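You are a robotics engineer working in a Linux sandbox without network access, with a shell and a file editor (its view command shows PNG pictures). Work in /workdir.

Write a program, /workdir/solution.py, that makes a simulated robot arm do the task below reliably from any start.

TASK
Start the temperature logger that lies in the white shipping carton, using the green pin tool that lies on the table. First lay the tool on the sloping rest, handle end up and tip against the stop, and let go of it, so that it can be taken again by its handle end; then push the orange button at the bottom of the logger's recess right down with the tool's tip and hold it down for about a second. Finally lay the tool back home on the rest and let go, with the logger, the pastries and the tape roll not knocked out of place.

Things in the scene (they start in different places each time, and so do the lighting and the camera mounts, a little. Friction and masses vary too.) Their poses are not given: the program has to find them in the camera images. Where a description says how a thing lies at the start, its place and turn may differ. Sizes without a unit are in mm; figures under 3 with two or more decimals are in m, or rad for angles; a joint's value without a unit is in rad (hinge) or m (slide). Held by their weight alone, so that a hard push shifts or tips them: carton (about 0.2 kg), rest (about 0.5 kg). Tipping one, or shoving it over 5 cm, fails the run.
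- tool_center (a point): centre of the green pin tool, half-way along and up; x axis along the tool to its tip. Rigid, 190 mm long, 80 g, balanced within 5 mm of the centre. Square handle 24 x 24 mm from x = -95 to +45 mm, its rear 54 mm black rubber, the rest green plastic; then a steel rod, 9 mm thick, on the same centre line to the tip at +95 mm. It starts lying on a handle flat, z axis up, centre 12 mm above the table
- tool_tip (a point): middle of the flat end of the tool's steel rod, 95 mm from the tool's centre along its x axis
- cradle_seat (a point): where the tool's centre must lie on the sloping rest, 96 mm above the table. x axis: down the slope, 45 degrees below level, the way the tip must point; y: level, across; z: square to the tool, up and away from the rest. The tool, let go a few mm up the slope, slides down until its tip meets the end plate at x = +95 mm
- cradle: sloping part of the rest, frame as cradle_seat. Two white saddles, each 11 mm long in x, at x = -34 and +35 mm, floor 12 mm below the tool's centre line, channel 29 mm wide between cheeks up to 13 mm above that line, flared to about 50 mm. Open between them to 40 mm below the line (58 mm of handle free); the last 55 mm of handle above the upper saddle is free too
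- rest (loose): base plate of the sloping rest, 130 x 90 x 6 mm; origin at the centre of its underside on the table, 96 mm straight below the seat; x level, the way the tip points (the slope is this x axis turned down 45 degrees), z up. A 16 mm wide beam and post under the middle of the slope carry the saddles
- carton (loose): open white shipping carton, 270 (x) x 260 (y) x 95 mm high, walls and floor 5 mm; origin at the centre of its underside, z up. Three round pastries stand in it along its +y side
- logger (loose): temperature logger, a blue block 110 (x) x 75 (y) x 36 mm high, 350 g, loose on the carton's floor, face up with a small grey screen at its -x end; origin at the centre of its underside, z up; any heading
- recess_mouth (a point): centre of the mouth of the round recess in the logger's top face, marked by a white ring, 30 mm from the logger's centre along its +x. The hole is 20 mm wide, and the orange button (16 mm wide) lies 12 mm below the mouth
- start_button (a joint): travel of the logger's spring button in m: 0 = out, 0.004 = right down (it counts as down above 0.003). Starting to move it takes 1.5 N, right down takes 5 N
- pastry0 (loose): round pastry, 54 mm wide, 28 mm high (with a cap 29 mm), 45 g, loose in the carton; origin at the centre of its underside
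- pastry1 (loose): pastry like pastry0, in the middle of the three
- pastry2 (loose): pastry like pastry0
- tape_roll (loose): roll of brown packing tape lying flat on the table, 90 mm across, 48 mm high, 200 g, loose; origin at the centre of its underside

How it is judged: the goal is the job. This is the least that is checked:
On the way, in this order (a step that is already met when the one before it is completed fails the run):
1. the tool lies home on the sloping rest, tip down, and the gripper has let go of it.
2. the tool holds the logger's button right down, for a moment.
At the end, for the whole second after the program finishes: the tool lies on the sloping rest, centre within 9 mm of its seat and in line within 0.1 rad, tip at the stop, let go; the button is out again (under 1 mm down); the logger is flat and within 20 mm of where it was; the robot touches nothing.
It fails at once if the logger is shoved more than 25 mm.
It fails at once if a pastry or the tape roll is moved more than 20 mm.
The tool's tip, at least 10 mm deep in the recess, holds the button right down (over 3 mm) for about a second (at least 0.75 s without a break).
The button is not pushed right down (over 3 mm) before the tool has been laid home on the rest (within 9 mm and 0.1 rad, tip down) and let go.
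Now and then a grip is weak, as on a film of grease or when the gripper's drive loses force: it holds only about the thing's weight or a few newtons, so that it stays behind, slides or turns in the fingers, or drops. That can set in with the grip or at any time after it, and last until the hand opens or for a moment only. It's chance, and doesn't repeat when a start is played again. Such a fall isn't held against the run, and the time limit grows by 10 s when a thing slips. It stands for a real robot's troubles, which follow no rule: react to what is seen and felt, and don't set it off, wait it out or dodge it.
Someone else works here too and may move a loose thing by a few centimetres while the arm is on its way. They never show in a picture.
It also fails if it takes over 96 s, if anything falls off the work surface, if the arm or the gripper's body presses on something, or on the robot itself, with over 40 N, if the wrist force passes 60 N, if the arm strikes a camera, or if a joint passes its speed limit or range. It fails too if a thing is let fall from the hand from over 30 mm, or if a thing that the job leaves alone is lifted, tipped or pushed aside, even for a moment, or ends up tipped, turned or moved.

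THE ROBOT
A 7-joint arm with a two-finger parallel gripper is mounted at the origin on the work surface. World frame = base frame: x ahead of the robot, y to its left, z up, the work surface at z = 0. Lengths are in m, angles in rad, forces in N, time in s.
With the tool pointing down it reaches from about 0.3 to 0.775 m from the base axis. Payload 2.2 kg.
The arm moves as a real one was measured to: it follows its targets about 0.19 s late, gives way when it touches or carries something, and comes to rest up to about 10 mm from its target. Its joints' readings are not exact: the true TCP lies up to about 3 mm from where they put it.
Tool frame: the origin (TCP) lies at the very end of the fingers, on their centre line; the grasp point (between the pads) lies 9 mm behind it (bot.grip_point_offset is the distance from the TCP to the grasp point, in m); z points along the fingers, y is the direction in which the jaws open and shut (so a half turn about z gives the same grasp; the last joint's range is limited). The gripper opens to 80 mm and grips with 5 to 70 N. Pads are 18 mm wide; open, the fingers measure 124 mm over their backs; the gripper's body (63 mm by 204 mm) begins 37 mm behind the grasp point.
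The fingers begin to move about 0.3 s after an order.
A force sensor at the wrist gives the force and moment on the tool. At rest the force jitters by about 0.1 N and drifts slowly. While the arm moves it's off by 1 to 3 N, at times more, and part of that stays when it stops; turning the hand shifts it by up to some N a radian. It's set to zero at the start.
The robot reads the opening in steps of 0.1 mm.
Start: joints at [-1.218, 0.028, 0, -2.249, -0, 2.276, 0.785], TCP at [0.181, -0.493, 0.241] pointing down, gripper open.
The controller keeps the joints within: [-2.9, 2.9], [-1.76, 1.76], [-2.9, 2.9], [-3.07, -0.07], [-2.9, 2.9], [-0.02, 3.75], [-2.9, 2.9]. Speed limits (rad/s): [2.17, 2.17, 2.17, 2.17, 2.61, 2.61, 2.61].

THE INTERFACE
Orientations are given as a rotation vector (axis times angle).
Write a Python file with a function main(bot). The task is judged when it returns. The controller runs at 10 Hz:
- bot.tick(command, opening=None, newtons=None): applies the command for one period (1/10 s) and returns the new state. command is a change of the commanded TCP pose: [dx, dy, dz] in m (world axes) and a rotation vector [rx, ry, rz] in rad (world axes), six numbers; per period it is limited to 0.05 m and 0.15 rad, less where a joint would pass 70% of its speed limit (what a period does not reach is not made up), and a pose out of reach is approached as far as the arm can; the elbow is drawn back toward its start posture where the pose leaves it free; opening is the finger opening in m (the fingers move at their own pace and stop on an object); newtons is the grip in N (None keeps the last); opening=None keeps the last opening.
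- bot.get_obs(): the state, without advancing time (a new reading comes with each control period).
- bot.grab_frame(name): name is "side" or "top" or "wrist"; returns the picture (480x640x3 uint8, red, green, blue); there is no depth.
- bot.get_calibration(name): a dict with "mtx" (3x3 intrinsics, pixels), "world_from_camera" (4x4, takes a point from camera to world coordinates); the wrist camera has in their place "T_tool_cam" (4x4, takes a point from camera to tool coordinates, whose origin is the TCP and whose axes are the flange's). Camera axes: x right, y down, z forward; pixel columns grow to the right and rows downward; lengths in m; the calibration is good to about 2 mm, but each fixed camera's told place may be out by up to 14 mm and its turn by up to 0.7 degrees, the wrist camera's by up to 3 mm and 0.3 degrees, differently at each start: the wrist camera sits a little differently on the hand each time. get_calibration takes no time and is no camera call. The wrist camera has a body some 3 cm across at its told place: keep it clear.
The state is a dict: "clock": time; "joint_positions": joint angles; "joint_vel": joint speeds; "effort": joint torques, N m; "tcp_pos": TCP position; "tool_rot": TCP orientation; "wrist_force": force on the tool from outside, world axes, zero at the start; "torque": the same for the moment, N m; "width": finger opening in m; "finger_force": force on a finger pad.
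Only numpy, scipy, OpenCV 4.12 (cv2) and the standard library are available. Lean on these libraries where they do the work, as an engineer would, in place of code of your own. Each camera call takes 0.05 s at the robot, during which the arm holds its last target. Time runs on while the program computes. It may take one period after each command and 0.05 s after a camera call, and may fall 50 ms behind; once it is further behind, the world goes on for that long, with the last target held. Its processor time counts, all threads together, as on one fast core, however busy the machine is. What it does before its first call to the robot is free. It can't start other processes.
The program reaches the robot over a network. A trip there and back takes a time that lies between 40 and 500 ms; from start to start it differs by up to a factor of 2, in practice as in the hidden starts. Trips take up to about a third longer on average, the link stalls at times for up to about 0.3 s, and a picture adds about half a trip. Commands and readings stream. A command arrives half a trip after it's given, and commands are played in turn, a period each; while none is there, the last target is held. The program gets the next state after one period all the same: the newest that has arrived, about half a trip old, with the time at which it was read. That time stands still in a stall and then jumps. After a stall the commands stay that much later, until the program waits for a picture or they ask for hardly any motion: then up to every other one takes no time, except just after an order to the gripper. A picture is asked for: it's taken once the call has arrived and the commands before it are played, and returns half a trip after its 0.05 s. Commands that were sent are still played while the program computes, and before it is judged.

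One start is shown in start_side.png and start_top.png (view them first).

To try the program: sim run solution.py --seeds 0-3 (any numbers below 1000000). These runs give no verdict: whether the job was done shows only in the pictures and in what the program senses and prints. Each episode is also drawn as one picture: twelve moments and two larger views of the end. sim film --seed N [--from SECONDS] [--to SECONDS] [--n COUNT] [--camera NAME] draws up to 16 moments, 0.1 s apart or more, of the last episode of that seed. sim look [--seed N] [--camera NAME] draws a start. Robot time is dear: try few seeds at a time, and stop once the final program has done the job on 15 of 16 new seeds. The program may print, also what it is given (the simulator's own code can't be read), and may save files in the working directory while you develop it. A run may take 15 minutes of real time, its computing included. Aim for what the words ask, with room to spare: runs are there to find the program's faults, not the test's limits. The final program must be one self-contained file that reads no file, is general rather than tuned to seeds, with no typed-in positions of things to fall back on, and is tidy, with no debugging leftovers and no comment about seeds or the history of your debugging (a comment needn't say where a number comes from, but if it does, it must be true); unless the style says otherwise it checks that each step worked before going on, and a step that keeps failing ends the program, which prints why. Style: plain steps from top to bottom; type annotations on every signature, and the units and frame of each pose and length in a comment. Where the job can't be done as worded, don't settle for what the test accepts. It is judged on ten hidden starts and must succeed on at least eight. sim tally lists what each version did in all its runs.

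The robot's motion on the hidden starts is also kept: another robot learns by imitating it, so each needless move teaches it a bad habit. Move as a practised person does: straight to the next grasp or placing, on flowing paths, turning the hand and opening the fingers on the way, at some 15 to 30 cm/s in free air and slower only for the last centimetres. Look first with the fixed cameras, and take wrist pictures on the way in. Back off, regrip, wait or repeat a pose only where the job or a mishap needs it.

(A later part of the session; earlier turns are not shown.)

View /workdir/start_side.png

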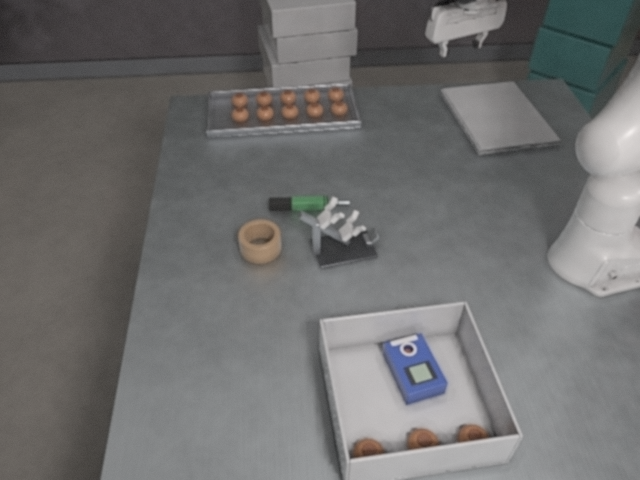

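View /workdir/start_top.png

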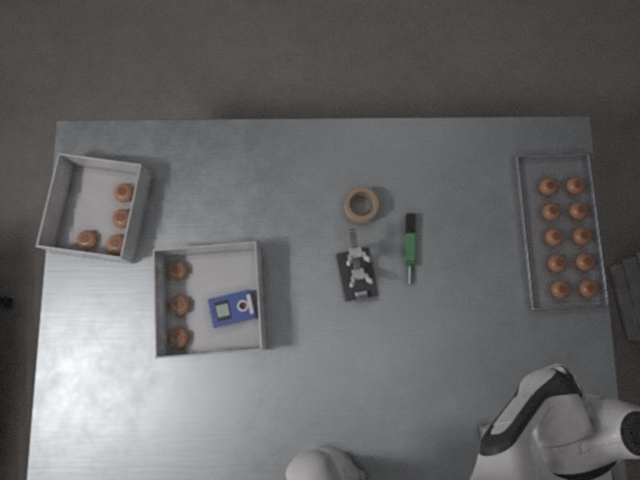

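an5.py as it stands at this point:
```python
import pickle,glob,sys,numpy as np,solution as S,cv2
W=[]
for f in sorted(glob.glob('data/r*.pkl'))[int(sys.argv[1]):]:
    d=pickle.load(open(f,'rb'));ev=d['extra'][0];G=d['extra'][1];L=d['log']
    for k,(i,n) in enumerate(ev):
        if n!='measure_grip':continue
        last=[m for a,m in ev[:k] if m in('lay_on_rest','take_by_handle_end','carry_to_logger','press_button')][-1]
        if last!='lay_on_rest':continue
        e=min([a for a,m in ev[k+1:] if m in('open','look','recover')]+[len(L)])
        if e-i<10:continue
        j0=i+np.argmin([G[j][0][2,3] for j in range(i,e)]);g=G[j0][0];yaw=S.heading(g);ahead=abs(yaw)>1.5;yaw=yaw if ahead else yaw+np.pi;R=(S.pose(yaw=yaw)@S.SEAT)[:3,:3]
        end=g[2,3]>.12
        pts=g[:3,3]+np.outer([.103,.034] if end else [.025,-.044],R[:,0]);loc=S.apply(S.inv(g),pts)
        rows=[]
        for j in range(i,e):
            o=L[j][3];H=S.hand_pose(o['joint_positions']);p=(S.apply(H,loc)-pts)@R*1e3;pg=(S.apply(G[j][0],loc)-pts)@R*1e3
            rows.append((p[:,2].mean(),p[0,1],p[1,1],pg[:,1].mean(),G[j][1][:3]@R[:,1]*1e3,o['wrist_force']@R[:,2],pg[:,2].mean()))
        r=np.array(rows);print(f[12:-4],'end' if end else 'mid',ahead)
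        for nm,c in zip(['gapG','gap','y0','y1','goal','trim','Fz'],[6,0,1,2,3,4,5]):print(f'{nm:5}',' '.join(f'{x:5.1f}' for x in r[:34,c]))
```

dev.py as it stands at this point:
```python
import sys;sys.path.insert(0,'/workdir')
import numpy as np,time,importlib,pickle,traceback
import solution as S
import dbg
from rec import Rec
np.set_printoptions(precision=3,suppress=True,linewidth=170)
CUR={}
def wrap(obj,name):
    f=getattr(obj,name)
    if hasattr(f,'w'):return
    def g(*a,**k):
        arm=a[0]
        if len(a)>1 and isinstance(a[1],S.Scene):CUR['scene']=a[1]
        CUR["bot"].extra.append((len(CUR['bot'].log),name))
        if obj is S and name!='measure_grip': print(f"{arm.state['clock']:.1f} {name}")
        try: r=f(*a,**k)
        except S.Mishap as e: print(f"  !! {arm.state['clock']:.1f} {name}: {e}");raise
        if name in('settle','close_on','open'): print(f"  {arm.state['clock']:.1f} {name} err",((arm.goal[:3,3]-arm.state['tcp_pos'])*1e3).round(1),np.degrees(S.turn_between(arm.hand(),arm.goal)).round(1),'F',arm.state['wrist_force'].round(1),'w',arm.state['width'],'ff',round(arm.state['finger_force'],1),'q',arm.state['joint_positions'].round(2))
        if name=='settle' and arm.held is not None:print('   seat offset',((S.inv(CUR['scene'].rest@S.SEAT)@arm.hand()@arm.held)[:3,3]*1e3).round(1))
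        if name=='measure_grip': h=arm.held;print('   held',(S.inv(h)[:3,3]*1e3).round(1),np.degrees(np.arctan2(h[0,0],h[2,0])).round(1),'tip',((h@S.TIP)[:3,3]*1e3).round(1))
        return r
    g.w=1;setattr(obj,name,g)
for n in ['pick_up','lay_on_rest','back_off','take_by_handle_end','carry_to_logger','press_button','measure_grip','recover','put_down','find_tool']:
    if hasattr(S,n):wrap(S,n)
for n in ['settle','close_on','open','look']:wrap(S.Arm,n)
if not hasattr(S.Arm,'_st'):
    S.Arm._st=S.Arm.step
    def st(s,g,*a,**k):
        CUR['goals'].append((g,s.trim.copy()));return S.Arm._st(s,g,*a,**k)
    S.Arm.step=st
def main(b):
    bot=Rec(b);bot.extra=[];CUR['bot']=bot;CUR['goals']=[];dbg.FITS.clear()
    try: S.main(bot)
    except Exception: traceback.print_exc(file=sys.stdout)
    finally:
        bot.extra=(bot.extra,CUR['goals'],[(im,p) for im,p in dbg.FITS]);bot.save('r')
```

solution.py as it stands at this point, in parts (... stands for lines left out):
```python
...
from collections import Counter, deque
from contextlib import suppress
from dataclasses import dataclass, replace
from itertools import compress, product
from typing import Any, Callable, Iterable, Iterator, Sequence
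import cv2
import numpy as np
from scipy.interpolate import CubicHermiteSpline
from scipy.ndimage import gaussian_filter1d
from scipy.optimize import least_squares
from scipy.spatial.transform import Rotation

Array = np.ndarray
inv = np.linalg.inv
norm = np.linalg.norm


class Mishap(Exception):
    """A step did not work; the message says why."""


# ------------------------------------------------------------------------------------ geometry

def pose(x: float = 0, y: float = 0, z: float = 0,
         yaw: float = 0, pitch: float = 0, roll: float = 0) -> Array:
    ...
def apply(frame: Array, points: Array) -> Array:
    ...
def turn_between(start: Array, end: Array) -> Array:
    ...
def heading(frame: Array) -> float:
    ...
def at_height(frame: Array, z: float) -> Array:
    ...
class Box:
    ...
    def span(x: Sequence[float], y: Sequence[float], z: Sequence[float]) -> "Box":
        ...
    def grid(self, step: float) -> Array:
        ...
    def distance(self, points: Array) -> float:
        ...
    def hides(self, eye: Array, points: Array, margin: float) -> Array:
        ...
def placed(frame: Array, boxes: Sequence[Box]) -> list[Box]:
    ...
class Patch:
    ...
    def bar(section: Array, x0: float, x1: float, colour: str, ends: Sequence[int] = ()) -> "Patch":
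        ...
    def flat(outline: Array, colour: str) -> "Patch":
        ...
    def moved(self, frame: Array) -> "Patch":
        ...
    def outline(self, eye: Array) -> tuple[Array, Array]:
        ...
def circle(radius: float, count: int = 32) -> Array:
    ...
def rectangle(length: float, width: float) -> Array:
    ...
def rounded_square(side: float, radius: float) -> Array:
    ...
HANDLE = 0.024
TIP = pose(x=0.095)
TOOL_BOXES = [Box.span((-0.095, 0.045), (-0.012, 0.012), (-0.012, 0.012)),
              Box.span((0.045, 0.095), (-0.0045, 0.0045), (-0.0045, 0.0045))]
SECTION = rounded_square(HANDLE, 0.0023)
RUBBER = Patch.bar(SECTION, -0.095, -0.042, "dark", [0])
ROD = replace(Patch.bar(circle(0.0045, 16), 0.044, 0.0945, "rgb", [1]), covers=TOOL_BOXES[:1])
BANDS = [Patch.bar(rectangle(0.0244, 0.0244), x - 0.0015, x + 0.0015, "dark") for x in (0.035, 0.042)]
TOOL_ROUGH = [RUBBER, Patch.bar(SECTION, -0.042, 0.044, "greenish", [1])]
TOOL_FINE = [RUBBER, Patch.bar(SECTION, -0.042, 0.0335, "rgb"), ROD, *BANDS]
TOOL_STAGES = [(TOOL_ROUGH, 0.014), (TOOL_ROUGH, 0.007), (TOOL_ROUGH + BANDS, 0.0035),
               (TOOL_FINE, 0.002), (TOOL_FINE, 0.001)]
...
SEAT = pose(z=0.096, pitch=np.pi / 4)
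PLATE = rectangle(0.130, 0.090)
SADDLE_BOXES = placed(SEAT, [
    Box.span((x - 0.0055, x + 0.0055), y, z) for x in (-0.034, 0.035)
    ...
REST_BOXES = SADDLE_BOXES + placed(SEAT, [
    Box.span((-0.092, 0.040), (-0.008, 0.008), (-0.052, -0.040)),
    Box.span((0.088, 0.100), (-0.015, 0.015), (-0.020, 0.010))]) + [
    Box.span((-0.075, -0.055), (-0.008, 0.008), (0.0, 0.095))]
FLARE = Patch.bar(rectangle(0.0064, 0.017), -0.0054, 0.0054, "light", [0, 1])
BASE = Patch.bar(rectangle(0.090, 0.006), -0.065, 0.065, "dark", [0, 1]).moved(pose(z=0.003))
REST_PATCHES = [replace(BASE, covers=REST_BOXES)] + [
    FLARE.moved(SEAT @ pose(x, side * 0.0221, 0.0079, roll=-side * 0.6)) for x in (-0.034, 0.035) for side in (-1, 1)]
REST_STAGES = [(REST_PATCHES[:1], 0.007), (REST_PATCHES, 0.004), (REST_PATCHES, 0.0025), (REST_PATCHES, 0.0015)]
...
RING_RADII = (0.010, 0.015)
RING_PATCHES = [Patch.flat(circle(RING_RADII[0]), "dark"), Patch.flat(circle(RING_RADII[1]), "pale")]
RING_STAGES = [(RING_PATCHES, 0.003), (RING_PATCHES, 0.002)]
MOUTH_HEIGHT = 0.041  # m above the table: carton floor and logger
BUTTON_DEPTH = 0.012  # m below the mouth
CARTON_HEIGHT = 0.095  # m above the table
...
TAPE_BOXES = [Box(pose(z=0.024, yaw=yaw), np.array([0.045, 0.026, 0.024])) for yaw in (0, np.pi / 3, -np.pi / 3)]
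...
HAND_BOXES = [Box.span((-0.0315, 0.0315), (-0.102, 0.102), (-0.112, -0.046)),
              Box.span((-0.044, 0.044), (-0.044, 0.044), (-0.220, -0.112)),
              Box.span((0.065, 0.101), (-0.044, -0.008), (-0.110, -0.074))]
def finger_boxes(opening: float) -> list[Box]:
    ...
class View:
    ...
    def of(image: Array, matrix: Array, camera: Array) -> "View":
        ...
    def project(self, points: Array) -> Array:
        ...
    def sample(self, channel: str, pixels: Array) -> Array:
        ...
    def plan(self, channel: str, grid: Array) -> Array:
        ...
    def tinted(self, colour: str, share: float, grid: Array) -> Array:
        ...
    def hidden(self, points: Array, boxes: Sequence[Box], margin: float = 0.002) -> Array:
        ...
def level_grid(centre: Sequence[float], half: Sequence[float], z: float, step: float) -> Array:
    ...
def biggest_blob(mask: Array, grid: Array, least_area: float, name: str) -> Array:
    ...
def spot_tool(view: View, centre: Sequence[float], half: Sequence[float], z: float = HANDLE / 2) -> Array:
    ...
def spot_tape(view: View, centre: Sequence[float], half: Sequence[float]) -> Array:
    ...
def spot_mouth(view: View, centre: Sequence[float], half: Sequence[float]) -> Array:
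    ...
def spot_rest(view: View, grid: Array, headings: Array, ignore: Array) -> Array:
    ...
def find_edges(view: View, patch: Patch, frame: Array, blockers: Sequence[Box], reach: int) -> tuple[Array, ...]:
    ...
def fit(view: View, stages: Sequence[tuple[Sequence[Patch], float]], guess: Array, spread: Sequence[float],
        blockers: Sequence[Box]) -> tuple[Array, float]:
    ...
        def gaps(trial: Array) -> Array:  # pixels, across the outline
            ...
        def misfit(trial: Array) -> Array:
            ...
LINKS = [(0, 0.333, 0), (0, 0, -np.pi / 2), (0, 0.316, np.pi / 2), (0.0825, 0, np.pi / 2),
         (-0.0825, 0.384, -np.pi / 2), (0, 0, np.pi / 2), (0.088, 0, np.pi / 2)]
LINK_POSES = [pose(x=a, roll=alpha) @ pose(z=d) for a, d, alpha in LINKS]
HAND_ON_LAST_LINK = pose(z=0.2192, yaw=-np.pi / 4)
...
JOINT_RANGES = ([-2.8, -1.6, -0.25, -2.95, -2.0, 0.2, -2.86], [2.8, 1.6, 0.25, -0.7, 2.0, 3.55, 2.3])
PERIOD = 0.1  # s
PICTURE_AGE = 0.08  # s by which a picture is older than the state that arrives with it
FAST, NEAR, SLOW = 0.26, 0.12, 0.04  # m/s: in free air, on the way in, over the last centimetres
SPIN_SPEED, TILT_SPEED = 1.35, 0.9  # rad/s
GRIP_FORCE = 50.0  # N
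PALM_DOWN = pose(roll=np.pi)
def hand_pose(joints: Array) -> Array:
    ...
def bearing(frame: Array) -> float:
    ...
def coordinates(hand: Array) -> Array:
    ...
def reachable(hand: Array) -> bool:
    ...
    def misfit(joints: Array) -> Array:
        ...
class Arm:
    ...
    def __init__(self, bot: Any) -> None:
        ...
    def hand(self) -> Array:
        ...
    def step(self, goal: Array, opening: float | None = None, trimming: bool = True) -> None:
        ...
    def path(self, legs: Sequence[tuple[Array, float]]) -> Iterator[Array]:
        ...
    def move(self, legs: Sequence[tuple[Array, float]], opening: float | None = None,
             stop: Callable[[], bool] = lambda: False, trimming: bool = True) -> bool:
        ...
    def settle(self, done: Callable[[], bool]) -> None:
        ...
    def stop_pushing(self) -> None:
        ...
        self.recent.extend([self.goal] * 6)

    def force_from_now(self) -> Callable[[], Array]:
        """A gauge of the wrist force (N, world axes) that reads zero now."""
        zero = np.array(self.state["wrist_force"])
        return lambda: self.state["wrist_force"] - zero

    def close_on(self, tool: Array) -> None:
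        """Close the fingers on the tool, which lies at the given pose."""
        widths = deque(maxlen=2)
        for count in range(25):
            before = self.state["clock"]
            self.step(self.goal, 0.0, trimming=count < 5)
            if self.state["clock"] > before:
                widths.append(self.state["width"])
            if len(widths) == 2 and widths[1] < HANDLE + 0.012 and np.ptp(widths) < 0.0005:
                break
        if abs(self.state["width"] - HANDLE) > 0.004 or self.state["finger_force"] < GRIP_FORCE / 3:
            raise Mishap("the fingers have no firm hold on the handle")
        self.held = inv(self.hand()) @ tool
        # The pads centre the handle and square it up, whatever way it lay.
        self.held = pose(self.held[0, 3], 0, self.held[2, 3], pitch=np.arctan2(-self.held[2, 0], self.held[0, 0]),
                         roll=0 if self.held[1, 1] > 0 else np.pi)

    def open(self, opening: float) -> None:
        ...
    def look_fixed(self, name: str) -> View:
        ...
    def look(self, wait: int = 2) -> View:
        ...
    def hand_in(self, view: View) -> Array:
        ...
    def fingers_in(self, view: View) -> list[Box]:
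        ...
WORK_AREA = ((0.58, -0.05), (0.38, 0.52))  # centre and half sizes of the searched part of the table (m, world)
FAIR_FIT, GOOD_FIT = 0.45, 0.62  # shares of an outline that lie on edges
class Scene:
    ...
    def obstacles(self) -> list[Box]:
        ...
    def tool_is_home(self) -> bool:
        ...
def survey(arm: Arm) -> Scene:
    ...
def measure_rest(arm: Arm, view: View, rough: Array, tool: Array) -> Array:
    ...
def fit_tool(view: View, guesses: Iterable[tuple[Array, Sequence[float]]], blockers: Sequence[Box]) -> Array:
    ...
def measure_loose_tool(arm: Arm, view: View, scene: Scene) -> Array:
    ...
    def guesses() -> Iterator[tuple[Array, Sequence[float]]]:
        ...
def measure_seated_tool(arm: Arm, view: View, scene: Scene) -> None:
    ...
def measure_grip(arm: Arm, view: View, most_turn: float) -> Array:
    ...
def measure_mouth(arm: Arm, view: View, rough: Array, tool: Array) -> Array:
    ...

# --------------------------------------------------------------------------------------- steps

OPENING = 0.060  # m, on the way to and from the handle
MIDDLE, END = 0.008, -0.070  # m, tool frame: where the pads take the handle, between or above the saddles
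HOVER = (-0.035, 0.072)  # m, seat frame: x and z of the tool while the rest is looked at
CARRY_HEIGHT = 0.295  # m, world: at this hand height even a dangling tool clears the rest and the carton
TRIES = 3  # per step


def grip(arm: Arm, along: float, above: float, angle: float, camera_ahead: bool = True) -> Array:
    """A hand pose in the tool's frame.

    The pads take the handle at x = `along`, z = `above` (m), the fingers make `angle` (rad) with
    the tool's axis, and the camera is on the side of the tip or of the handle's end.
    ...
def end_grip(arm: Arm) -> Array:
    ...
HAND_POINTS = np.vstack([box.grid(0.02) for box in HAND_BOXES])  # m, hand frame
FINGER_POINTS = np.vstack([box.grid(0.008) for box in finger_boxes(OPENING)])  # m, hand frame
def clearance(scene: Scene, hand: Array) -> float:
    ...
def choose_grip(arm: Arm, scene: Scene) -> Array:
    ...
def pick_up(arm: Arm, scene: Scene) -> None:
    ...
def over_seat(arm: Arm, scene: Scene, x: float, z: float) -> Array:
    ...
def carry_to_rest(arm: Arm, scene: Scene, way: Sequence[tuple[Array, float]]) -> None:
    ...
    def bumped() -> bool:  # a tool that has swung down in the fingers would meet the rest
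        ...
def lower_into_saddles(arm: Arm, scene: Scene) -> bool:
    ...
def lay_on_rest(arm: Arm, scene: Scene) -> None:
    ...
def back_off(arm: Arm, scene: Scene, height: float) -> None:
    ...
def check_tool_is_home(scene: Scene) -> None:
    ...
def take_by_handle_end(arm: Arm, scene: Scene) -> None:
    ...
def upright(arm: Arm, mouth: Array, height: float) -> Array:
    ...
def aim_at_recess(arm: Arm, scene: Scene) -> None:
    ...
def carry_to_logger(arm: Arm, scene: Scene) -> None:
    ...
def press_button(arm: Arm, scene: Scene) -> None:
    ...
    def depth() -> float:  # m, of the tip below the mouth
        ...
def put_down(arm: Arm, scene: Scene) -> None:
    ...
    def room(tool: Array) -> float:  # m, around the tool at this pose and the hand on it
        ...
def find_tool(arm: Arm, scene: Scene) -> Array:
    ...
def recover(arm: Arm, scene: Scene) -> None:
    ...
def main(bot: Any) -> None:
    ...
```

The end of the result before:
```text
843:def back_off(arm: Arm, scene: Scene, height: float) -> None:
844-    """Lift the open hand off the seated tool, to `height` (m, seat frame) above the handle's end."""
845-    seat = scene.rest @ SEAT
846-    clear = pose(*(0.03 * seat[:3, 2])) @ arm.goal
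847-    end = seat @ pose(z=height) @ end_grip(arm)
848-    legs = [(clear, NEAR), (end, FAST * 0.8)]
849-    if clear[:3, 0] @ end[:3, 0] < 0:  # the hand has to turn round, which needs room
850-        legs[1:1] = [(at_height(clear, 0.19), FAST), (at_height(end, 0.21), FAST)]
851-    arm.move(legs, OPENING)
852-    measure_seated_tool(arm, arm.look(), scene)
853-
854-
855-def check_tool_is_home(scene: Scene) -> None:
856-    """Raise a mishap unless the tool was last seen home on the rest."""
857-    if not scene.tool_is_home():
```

```bash
cd /workdir && cat > edit.py <<'E'
s=open('solution.py').read()
def between(a,b,new):
    global s
    i=s.index(a);j=s.index(b,i) if b else len(s);s=s[:i]+new+s[j:]
def rep(a,b):
    global s
    assert s.count(a)==1,a;s=s.replace(a,b)
between('    def close_on(','        self.held = inv(self.hand()) @ tool','''    def close(self) -> None:
        """Close the fingers until they stop."""
        widths = deque(maxlen=2)  # m: the last two readings
        for count in range(25):
            before = self.state["clock"]
            self.step(self.goal, 0.0, trimming=count < 5)
            if self.state["clock"] > before:
                widths.append(self.state["width"])
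            if len(widths) == 2 and widths[1] < HANDLE + 0.005 and np.ptp(widths) < 0.0005:
                return

    def close_on(self, tool: Array) -> None:
        """Get a firm hold on the tool, which lies at the given pose."""
        for _ in range(TRIES):
            self.close()
            if abs(self.state["width"] - HANDLE) > 0.004:
                raise Mishap("the fingers missed the handle")
            if self.state["finger_force"] > GRIP_FORCE / 3:
                break
            print("the grip is weak")
            self.open(HANDLE + 0.016)
        else:
            raise Mishap("the fingers get no firm hold on the handle")
''')
rep('TRIES = 3  # per step\n','')
rep('norm = np.linalg.norm\n','norm = np.linalg.norm\n\nTRIES = 3  # times a step may fail before the program gives up on it\n')
open('solution.py','w').write(s)
s=open('dev.py').read()
s=s.replace("'lay_on_rest','back_off'","'carry_to_rest','lay_on_rest','lower_into_saddles','back_off'").replace("if name=='settle' and arm.held","if name=='lower_into_saddles' and arm.held")
open('dev.py','w').write(s)
E
python edit.py && sim run dev.py --seeds 7,12,13,14 > o.txt; grep -v -e 'fit ' -e held -e ' open ' o.txt
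```

```text
seed 7: ran (34.65 s, 0.86 s of it while the program computed)
  peaks (forces smoothed over 0.04 s; joint_speed as a share of its limit): {'wrist_N': 10.59, 'joint_speed': 0.64}
  printed:
    0.0 pick_up
      7.5 close_on err [-1.  -0.2 -0.5] [0.1 0.  0.2] F [-0.   0.3  1.6] w 0.023738000000000002 ff 49.5 q [-0.69  0.92  0.34 -1.51 -0.71  1.92 -2.8 ]
    7.5 carry_to_rest
    10.0 lay_on_rest
    10.3 lower_into_saddles
       seat offset [-4.1  1.8  4.5]
    13.4 back_off
    15.2 take_by_handle_end
      17.2 close_on err [-1.   0.6  1.2] [ 0.1 -0.6 -0. ] F [-0.2 -0.1  0.4] w 0.023452 ff 49.8 q [-0.47  0.23  0.09 -2.25 -0.09  2.2  -2.43]
    18.1 carry_to_logger
    22.3 press_button
    25.7 carry_to_rest
    29.0 lay_on_rest
    29.4 lower_into_saddles
       seat offset [-4.8  0.3  4.4]
    32.0 back_off
    done at 33.2 s: the logger is started and the tool lies home on the rest
    /workdir/data/r1799219546.7.pkl
seed 12: ran (36.31 s, 0.88 s of it while the program computed)
  peaks (forces smoothed over 0.04 s; joint_speed as a share of its limit): {'wrist_N': 8.51, 'joint_speed': 0.58}
  printed:
    0.0 pick_up
      6.1 close_on err [ 4.4 -0.1 -2.3] [-0.4  0.   0.7] F [-0.1  0.   0.6] w 0.023738000000000002 ff 49.6 q [-0.48  1.22 -0.12 -0.9  -0.19  1.68  0.2 ]
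    6.1 carry_to_rest
    8.6 lay_on_rest
    9.0 lower_into_saddles
       seat offset [-1.8  0.9  1.8]
    12.2 back_off
    16.2 take_by_handle_end
      18.3 close_on err [-2.8  0.9 -2.1] [ 0.2  0.9 -0. ] F [-1.4  0.7  1.4] w 0.023452 ff 49.8 q [-0.28  0.89  0.1  -1.15 -0.2   1.8  -2.65]
    19.2 carry_to_logger
    23.4 press_button
    26.8 carry_to_rest
    30.0 lay_on_rest
    30.6 lower_into_saddles
       seat offset [-4.6 -0.6  3.9]
    33.6 back_off
    done at 34.9 s: the logger is started and the tool lies home on the rest
    /workdir/data/r1799219547.3.pkl
seed 13: ran (34.28 s, 0.81 s of it while the program computed)
  peaks (forces smoothed over 0.04 s; joint_speed as a share of its limit): {'wrist_N': 11.08, 'joint_speed': 0.56}; upsets: ['pin_tool was moved 32 mm at 2.0 s']
  printed:
    0.0 pick_up
      7.0 close_on err [ 1.6 -2.1 -1.7] [0.  0.2 0.3] F [ 0.9 -0.4 -0.8] w 0.023738000000000002 ff 49.7 q [-0.71  1.03  0.01 -1.23 -0.16  1.76 -2.59]
    7.0 carry_to_rest
    9.8 lay_on_rest
    10.3 lower_into_saddles
       seat offset [-3.   0.5  4.5]
    13.3 back_off
    15.2 take_by_handle_end
      17.3 close_on err [-2.9  1.3  1.5] [ 0.3 -0.5 -0.1] F [0.9 0.7 0.5] w 0.023452 ff 50.0 q [-0.17  0.53  0.02 -1.77 -0.07  2.03 -2.46]
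    18.2 carry_to_logger
    21.5 press_button
    25.5 carry_to_rest
    28.3 lay_on_rest
    28.8 lower_into_saddles
       seat offset [-4.3 -0.5  4.1]
    31.5 back_off
    done at 32.8 s: the logger is started and the tool lies home on the rest
    /workdir/data/r1799219545.7.pkl
seed 14: ran (36.76 s, 0.92 s of it while the program computed)
  peaks (forces smoothed over 0.04 s; joint_speed as a share of its limit): {'wrist_N': 9.5, 'joint_speed': 0.57}
  printed:
    0.0 pick_up
      7.6 close_on err [0.  3.  1.2] [ 0.6 -0.2 -0.5] F [-0.8  0.4  0.5] w 0.023738000000000002 ff 49.3 q [-0.52  0.76  0.08 -1.81 -0.52  1.96 -2.71]
    7.6 carry_to_rest
    9.9 lay_on_rest
    the rest cannot be made out: looking past the handle
    11.8 lower_into_saddles
       seat offset [-4.8  2.5  4.8]
    15.3 back_off
    17.0 take_by_handle_end
      19.1 close_on err [-1.1  0.5  0.7] [ 0.1 -0.7 -0. ] F [-0.   0.6  0.5] w 0.023452 ff 49.9 q [-0.31  0.25  0.02 -2.23 -0.1   2.2  -2.52]
    20.0 carry_to_logger
    24.0 press_button
    27.5 carry_to_rest
    30.5 lay_on_rest
    31.0 lower_into_saddles
       seat offset [-5.6  0.7  3.6]
    34.0 back_off
    done at 35.3 s: the logger is started and the tool lies home on the rest
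    /workdir/data/r1799219547.8.pkl
seed 7 drawn, picture: /workdir/pics/film_30_7.png
seed 12 drawn, picture: /workdir/pics/film_30_12.png
seed 13 drawn, picture: /workdir/pics/film_30_13.png
seed 14 drawn, picture: /workdir/pics/film_30_14.png
4 run
```

```bash
cd /workdir && grep -A30 'seed 14: ran' o.txt | grep -e fit -e held; cat show.py; python show.py 1; python an5.py -4 | grep -v -e goal -e trim
```

View /workdir/pics/a.png

```text
       fit tool pos [ 453.9 -286.1   11.7] ypr [-165.4    0.1   -0. ] d [-1.   0.5 -0.3] [ 0.1  0.1 -0. ] sup 0.83
       fit tool pos [ 375.6 -131.7  172.3] ypr [-178.5   44.6    1.3] d [-1.8  0.3  1.8] [1.4 0.7 0. ] sup 0.87
       held [16.1 -0.7 -4.7] 50.9 tip [64.2 -2.6 46.1]
       fit rest pos [ 506.1 -108.3    0.3] ypr [-165.3   -0.    -0. ] d [-3.6  2.4  0.3] [-1.3 -0.  -0. ] sup 0.43
       fit tool pos [387.8 -96.1 172.1] ypr [-179.9   48.4   -0.4] d [-0.5 -0.4 -0.7] [-0.4  2.9  0.1] sup 0.56
       fit tool pos [387.4 -96.2 171.9] ypr [-179.3   46.2    0.1] d [-12.   -0.3  -0.5] [-0.   0.8  0.1] sup 0.8
       fit tool pos [391.9 -95.7 173.4] ypr [-179.4   46.3   -0.1] d [ 7.7 -0.7 -2.7] [-0.1  0.9  0.1] sup 0.05
       held [16.2 -0.4 -4. ] 50.1 tip [63.  -2.3 47.5]
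       fit rest pos [ 409.4 -146.7   -1.6] ypr [176.4  -0.4   0.4] d [-3.3 -0.6 -1.6] [ 0.4 -0.4  0.4] sup 0.58
       fit rest pos [ 410.6 -149.7   -1. ] ypr [176.2  -0.5   0.3] d [-0.9  3.5 -1. ] [-0.1 -0.5  0.3] sup 0.59
       fit tool pos [ 410.3 -150.3   93.6] ypr [177.   44.5   0.7] d [ 1.8  1.1 -0.2] [ 0.3 -0.  -0.1] sup 0.89
       fit tool pos [ 399.6 -151.1  116.1] ypr [176.8  45.4   1.5] d [-1.1 -0.6  0.3] [-0.2  0.3  0.2] sup 0.82
       held [-61.6   0.3  -6.2] 29.0 tip [ 81.4   0.9 133.9]
       fit tool pos [498.9 128.  221.5] ypr [-151.    88.6   14.6] d [ 0.5 -0.1 -0.5] [ 0.2 -0.5  0.2] sup 0.82
       held [-62.1   0.6  -5.2] 29.5 tip [ 81.9   0.7 134.2]
       fit ring pos [534.1 120.7  40.4] ypr [ 0.  0. -0.] d [ 0.   1.6 -0.6] [ 0.  0. -0.] sup 0.92
import sys,pickle,glob,dbg
f=sorted(glob.glob('data/r*.pkl'))[-int(sys.argv[1])];d=pickle.load(open(f,'rb'));dbg.sheet('pics/a.png',d['extra'][2])
9545.7 mid True
gapG   66.8  64.1  58.9  51.9  44.4  37.4  31.3  26.3  22.5  19.4  16.6  16.6  16.6  16.6  16.6  13.9  11.1   8.3   5.6   3.0   1.2   0.3  -0.0  -0.0
gap    71.4  71.3  71.3  71.0  69.1  67.6  57.8  50.8  43.8  38.2  31.9  27.4  23.7  20.3  18.7  18.1  18.1  17.7  16.6  14.5  11.6   8.3   5.4   3.5
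y0    -14.0 -13.7 -12.5 -10.5  -8.2  -7.2  -3.0  -1.4  -0.9  -1.1  -1.8  -2.2  -2.1  -1.6  -1.4  -1.2  -0.7  -0.2   0.0   0.1   0.2   0.2   0.2   0.3
y1    -12.5 -12.4 -11.9 -10.6  -8.8  -8.0  -4.0  -2.4  -1.8  -2.0  -2.5  -2.8  -2.6  -2.1  -1.8  -1.6  -1.0  -0.3   0.2   0.4   0.6   0.7   0.7   0.6
Fz     -0.9  -0.2  -1.0  -0.8  -1.0  -0.2  -0.5  -1.7  -1.0  -0.8  -1.1  -0.9  -1.5  -1.1  -1.2  -1.2  -1.4  -0.8  -0.6  -1.1  -1.0  -0.7  -1.3  -1.0
9545.7 end True
gapG   69.8  66.5  60.1  51.7  43.1  35.7  29.8  25.3  21.8  18.9  16.2  16.2  13.5  10.8   8.1   5.4   3.0   1.2   0.3   0.0   0.0   0.0
gap    69.4  69.4  69.4  67.9  64.0  57.0  48.9  40.4  34.1  30.0  26.8  24.5  22.4  20.9  19.3  17.5  14.6  11.7   8.9   6.0   4.1   3.1
y0     -3.8  -3.7  -3.6  -2.5  -1.2   0.4   1.6   2.4   2.7   2.6   2.2   1.6   1.0   0.4  -0.1  -0.4  -0.7  -0.7  -0.7  -0.7  -0.8  -0.7
y1     -3.7  -3.7  -3.5  -2.6  -1.5  -0.2   0.8   1.5   1.7   1.6   1.3   0.9   0.5   0.1  -0.2  -0.4  -0.5  -0.5  -0.5  -0.5  -0.5  -0.5
Fz     -1.3  -1.2  -1.2  -1.0  -1.8  -0.9  -1.5  -1.4  -0.1  -1.6  -0.8  -0.8  -1.7  -1.0  -1.1  -1.5  -1.2  -0.7  -1.4  -1.5  -1.4  -1.0
9546.7 mid True
gapG   72.2  69.0  62.8  54.4  45.6  37.8  31.4  26.3  22.5  19.4  16.7  13.9  11.1   8.4   5.6   3.1   1.2   0.3  -0.0  -0.0  -0.0  -0.0   4.4
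gap    77.0  77.0  77.0  76.4  74.0  69.6  63.3  55.5  47.3  45.3  45.3  28.5  25.6  23.6  22.2  19.9  17.6  15.0  12.3   9.3   6.5   4.4   3.5
y0      7.3   7.2   7.1   6.5   5.3   4.2   3.3   1.7  -0.6  -1.1  -1.1  -1.4  -1.1  -0.9  -0.5   0.5   1.6   2.3   2.1   1.8   1.9   2.0   1.8
y1      6.8   6.7   6.7   6.1   4.8   3.7   3.0   1.3  -1.1  -1.6  -1.6  -1.4  -1.0  -0.8  -0.4   0.7   1.7   2.4   2.2   1.8   1.9   2.0   1.8
Fz      0.1   0.3  -0.1   0.8  -0.3   0.2  -0.7   0.7  -0.5  -0.7  -0.7  -0.0  -0.4  -0.5  -0.6  -0.6  -0.1  -0.1   0.1   0.1  -0.6   1.9   3.3
9546.7 end True
gapG   69.3  66.0  59.6  51.2  42.7  35.4  29.6  25.1  21.7  18.8  16.1  13.5  10.8   8.1   5.4   3.0   1.2   0.3  -0.0  -0.0  -0.0
gap    70.6  70.3  68.9  66.7  62.6  56.3  49.4  41.3  35.1  30.7  27.9  24.8  22.3  19.5  16.6  14.2  11.5   8.7   6.1   4.4   3.4
y0     -1.2  -1.2  -1.9  -2.6  -3.1  -3.3  -3.1  -2.7  -2.5  -2.4  -2.3  -1.9  -1.4  -0.8  -0.3   0.1   0.3   0.5   0.6   0.5   0.3
y1     -1.4  -1.4  -1.9  -2.5  -2.9  -3.0  -2.8  -2.4  -2.3  -2.2  -2.1  -1.7  -1.3  -0.8  -0.3   0.1   0.3   0.5   0.5   0.4   0.3
Fz     -0.4  -0.2  -0.0  -0.5   0.2  -0.5  -0.2  -0.4  -1.8   0.2  -0.6  -0.3  -0.0  -0.2  -0.8  -0.7  -0.3  -0.1  -0.1  -0.8  -0.5
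9547.3 mid False
gapG   73.8  70.4  63.8  54.9  45.6  37.4  30.6  25.4  21.4  18.3  15.5  15.5  15.5  15.5  15.5  12.7   9.9   7.1   4.3   1.8  -0.1  -1.0  -1.3  -1.3   0.0
gap    77.0  77.3  77.1  77.0  76.0  73.5  66.3  59.6  50.4  43.3  36.0  31.2  27.3  24.9  23.4  22.8  22.2  20.9  18.3  14.8  10.1   5.6   3.0   0.0  -0.4
y0    -19.1 -19.0 -18.1 -17.4 -16.5 -15.3 -12.8 -10.7  -7.7  -5.5  -3.7  -2.7  -1.9  -1.1  -0.1   1.0   1.7   2.1   2.1   1.9   1.2   0.5   0.2   0.0   0.3
y1    -18.7 -18.6 -18.0 -17.4 -16.7 -15.6 -13.1 -10.9  -7.9  -5.9  -4.4  -3.8  -3.3  -2.8  -1.9  -0.8   0.0   0.6   0.9   0.9   0.6   0.2   0.0  -0.0   0.3
Fz     -0.2  -0.2  -0.2  -0.5   0.2  -0.4  -0.1  -0.1  -0.5  -1.5  -1.5  -0.8  -0.5  -0.1  -0.4   0.0  -0.5  -0.1  -0.1  -0.1  -0.3  -0.7  -0.7   1.8   0.4
9547.3 end True
gapG   71.4  68.2  61.8  53.4  44.7  37.0  30.7  25.9  22.2  19.2  16.5  16.5  16.5  13.7  11.0   8.3   5.5   3.0   1.2   0.3   0.0   0.0
gap    71.2  70.9  70.1  68.7  66.7  62.4  56.8  53.7  41.8  35.8  30.4  26.2  23.1  20.1  18.6  17.6  16.0  13.8  10.9  10.6   4.6   2.9
y0     -2.8  -2.7  -2.6  -2.4  -2.0  -1.3  -0.1   0.4   2.1   2.4   2.1   1.6   1.1   0.5   0.0  -0.3  -0.6  -0.9  -1.1  -1.1  -1.0  -0.8
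y1     -5.3  -5.2  -5.1  -4.7  -4.0  -2.9  -1.6  -1.0   0.9   1.2   1.0   0.6   0.1  -0.3  -0.6  -0.7  -0.9  -1.0  -1.0  -1.0  -0.7  -0.5
Fz     -0.2  -0.6  -0.2   0.5  -0.3   0.1   1.1   0.8   1.1  -0.2  -0.5  -0.1  -0.1  -0.2  -0.4   0.4  -0.3  -0.1  -0.7  -0.5  -0.0  -0.9
9547.8 mid True
gapG   74.3  72.0  67.6  61.7  55.0  48.5  42.0  35.9  30.3  25.7  22.0  19.1  16.3  16.3  16.3  16.3  16.3  16.3  16.3  16.3  13.6  10.9   8.2   5.5   3.0   1.2   0.3   0.0
gap    72.9  72.9  73.0  73.0  73.2  72.4  69.8  65.9  60.8  54.1  47.3  40.6  34.7  31.3  26.2  23.2  21.9  21.1  21.0  20.9  20.6  19.8  18.4  16.1  13.0  10.0   6.5   3.8
y0    -45.7 -45.7 -45.7 -45.9 -45.1 -41.9 -35.9 -28.2 -20.4 -13.7  -9.8  -8.2  -7.3  -6.8  -6.0  -5.4  -5.0  -3.8  -2.6  -1.7  -0.5   0.4   1.1   1.5   1.9   2.2   2.3   2.4
y1    -48.6 -48.6 -48.5 -48.4 -47.3 -43.6 -36.9 -28.5 -20.3 -13.3  -9.4  -7.9  -7.2  -6.9  -6.3  -5.9  -5.4  -4.3  -2.9  -2.0  -0.7   0.3   1.0   1.5   1.9   2.2   2.4   2.5
Fz     -0.7  -0.7  -0.9  -0.8  -0.5  -1.0   0.1  -0.8  -1.1  -0.1  -0.7  -0.4  -0.7  -0.4  -0.7  -0.5  -0.9  -1.1  -1.1  -0.7  -0.8  -1.0  -1.1  -1.3  -1.2  -0.2  -0.9  -0.4
9547.8 end True
gapG   69.4  66.1  59.8  51.5  42.9  35.6  29.8  25.2  21.7  18.8  16.2  13.5  10.8   8.1   5.4   3.0   1.2   0.3   0.0   0.0   0.0   0.0
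gap    71.5  71.5  71.1  69.9  66.5  60.5  52.6  45.8  44.5  32.5  29.3  27.7  26.4  24.9  22.4  20.0  17.2  14.2  10.7   7.7   4.8   2.7
y0     -3.6  -3.6  -3.3  -2.6  -1.7  -0.7   0.2   0.7   0.8   1.1   0.8   0.6   0.5   0.5   0.6   0.8   1.1   1.2   1.2   1.0   0.9   0.9
y1     -3.3  -3.3  -3.1  -2.5  -1.6  -0.8  -0.0   0.4   0.5   0.6   0.2  -0.0  -0.1  -0.2  -0.1   0.0   0.2   0.4   0.4   0.3   0.4   0.4
Fz     -0.5  -0.6  -0.6   0.2  -0.0  -0.4  -1.5  -0.8  -1.0  -0.9  -1.4  -1.1  -0.5  -0.3  -0.3  -0.7  -0.9  -1.0  -1.3  -0.8  -1.0  -0.7
```

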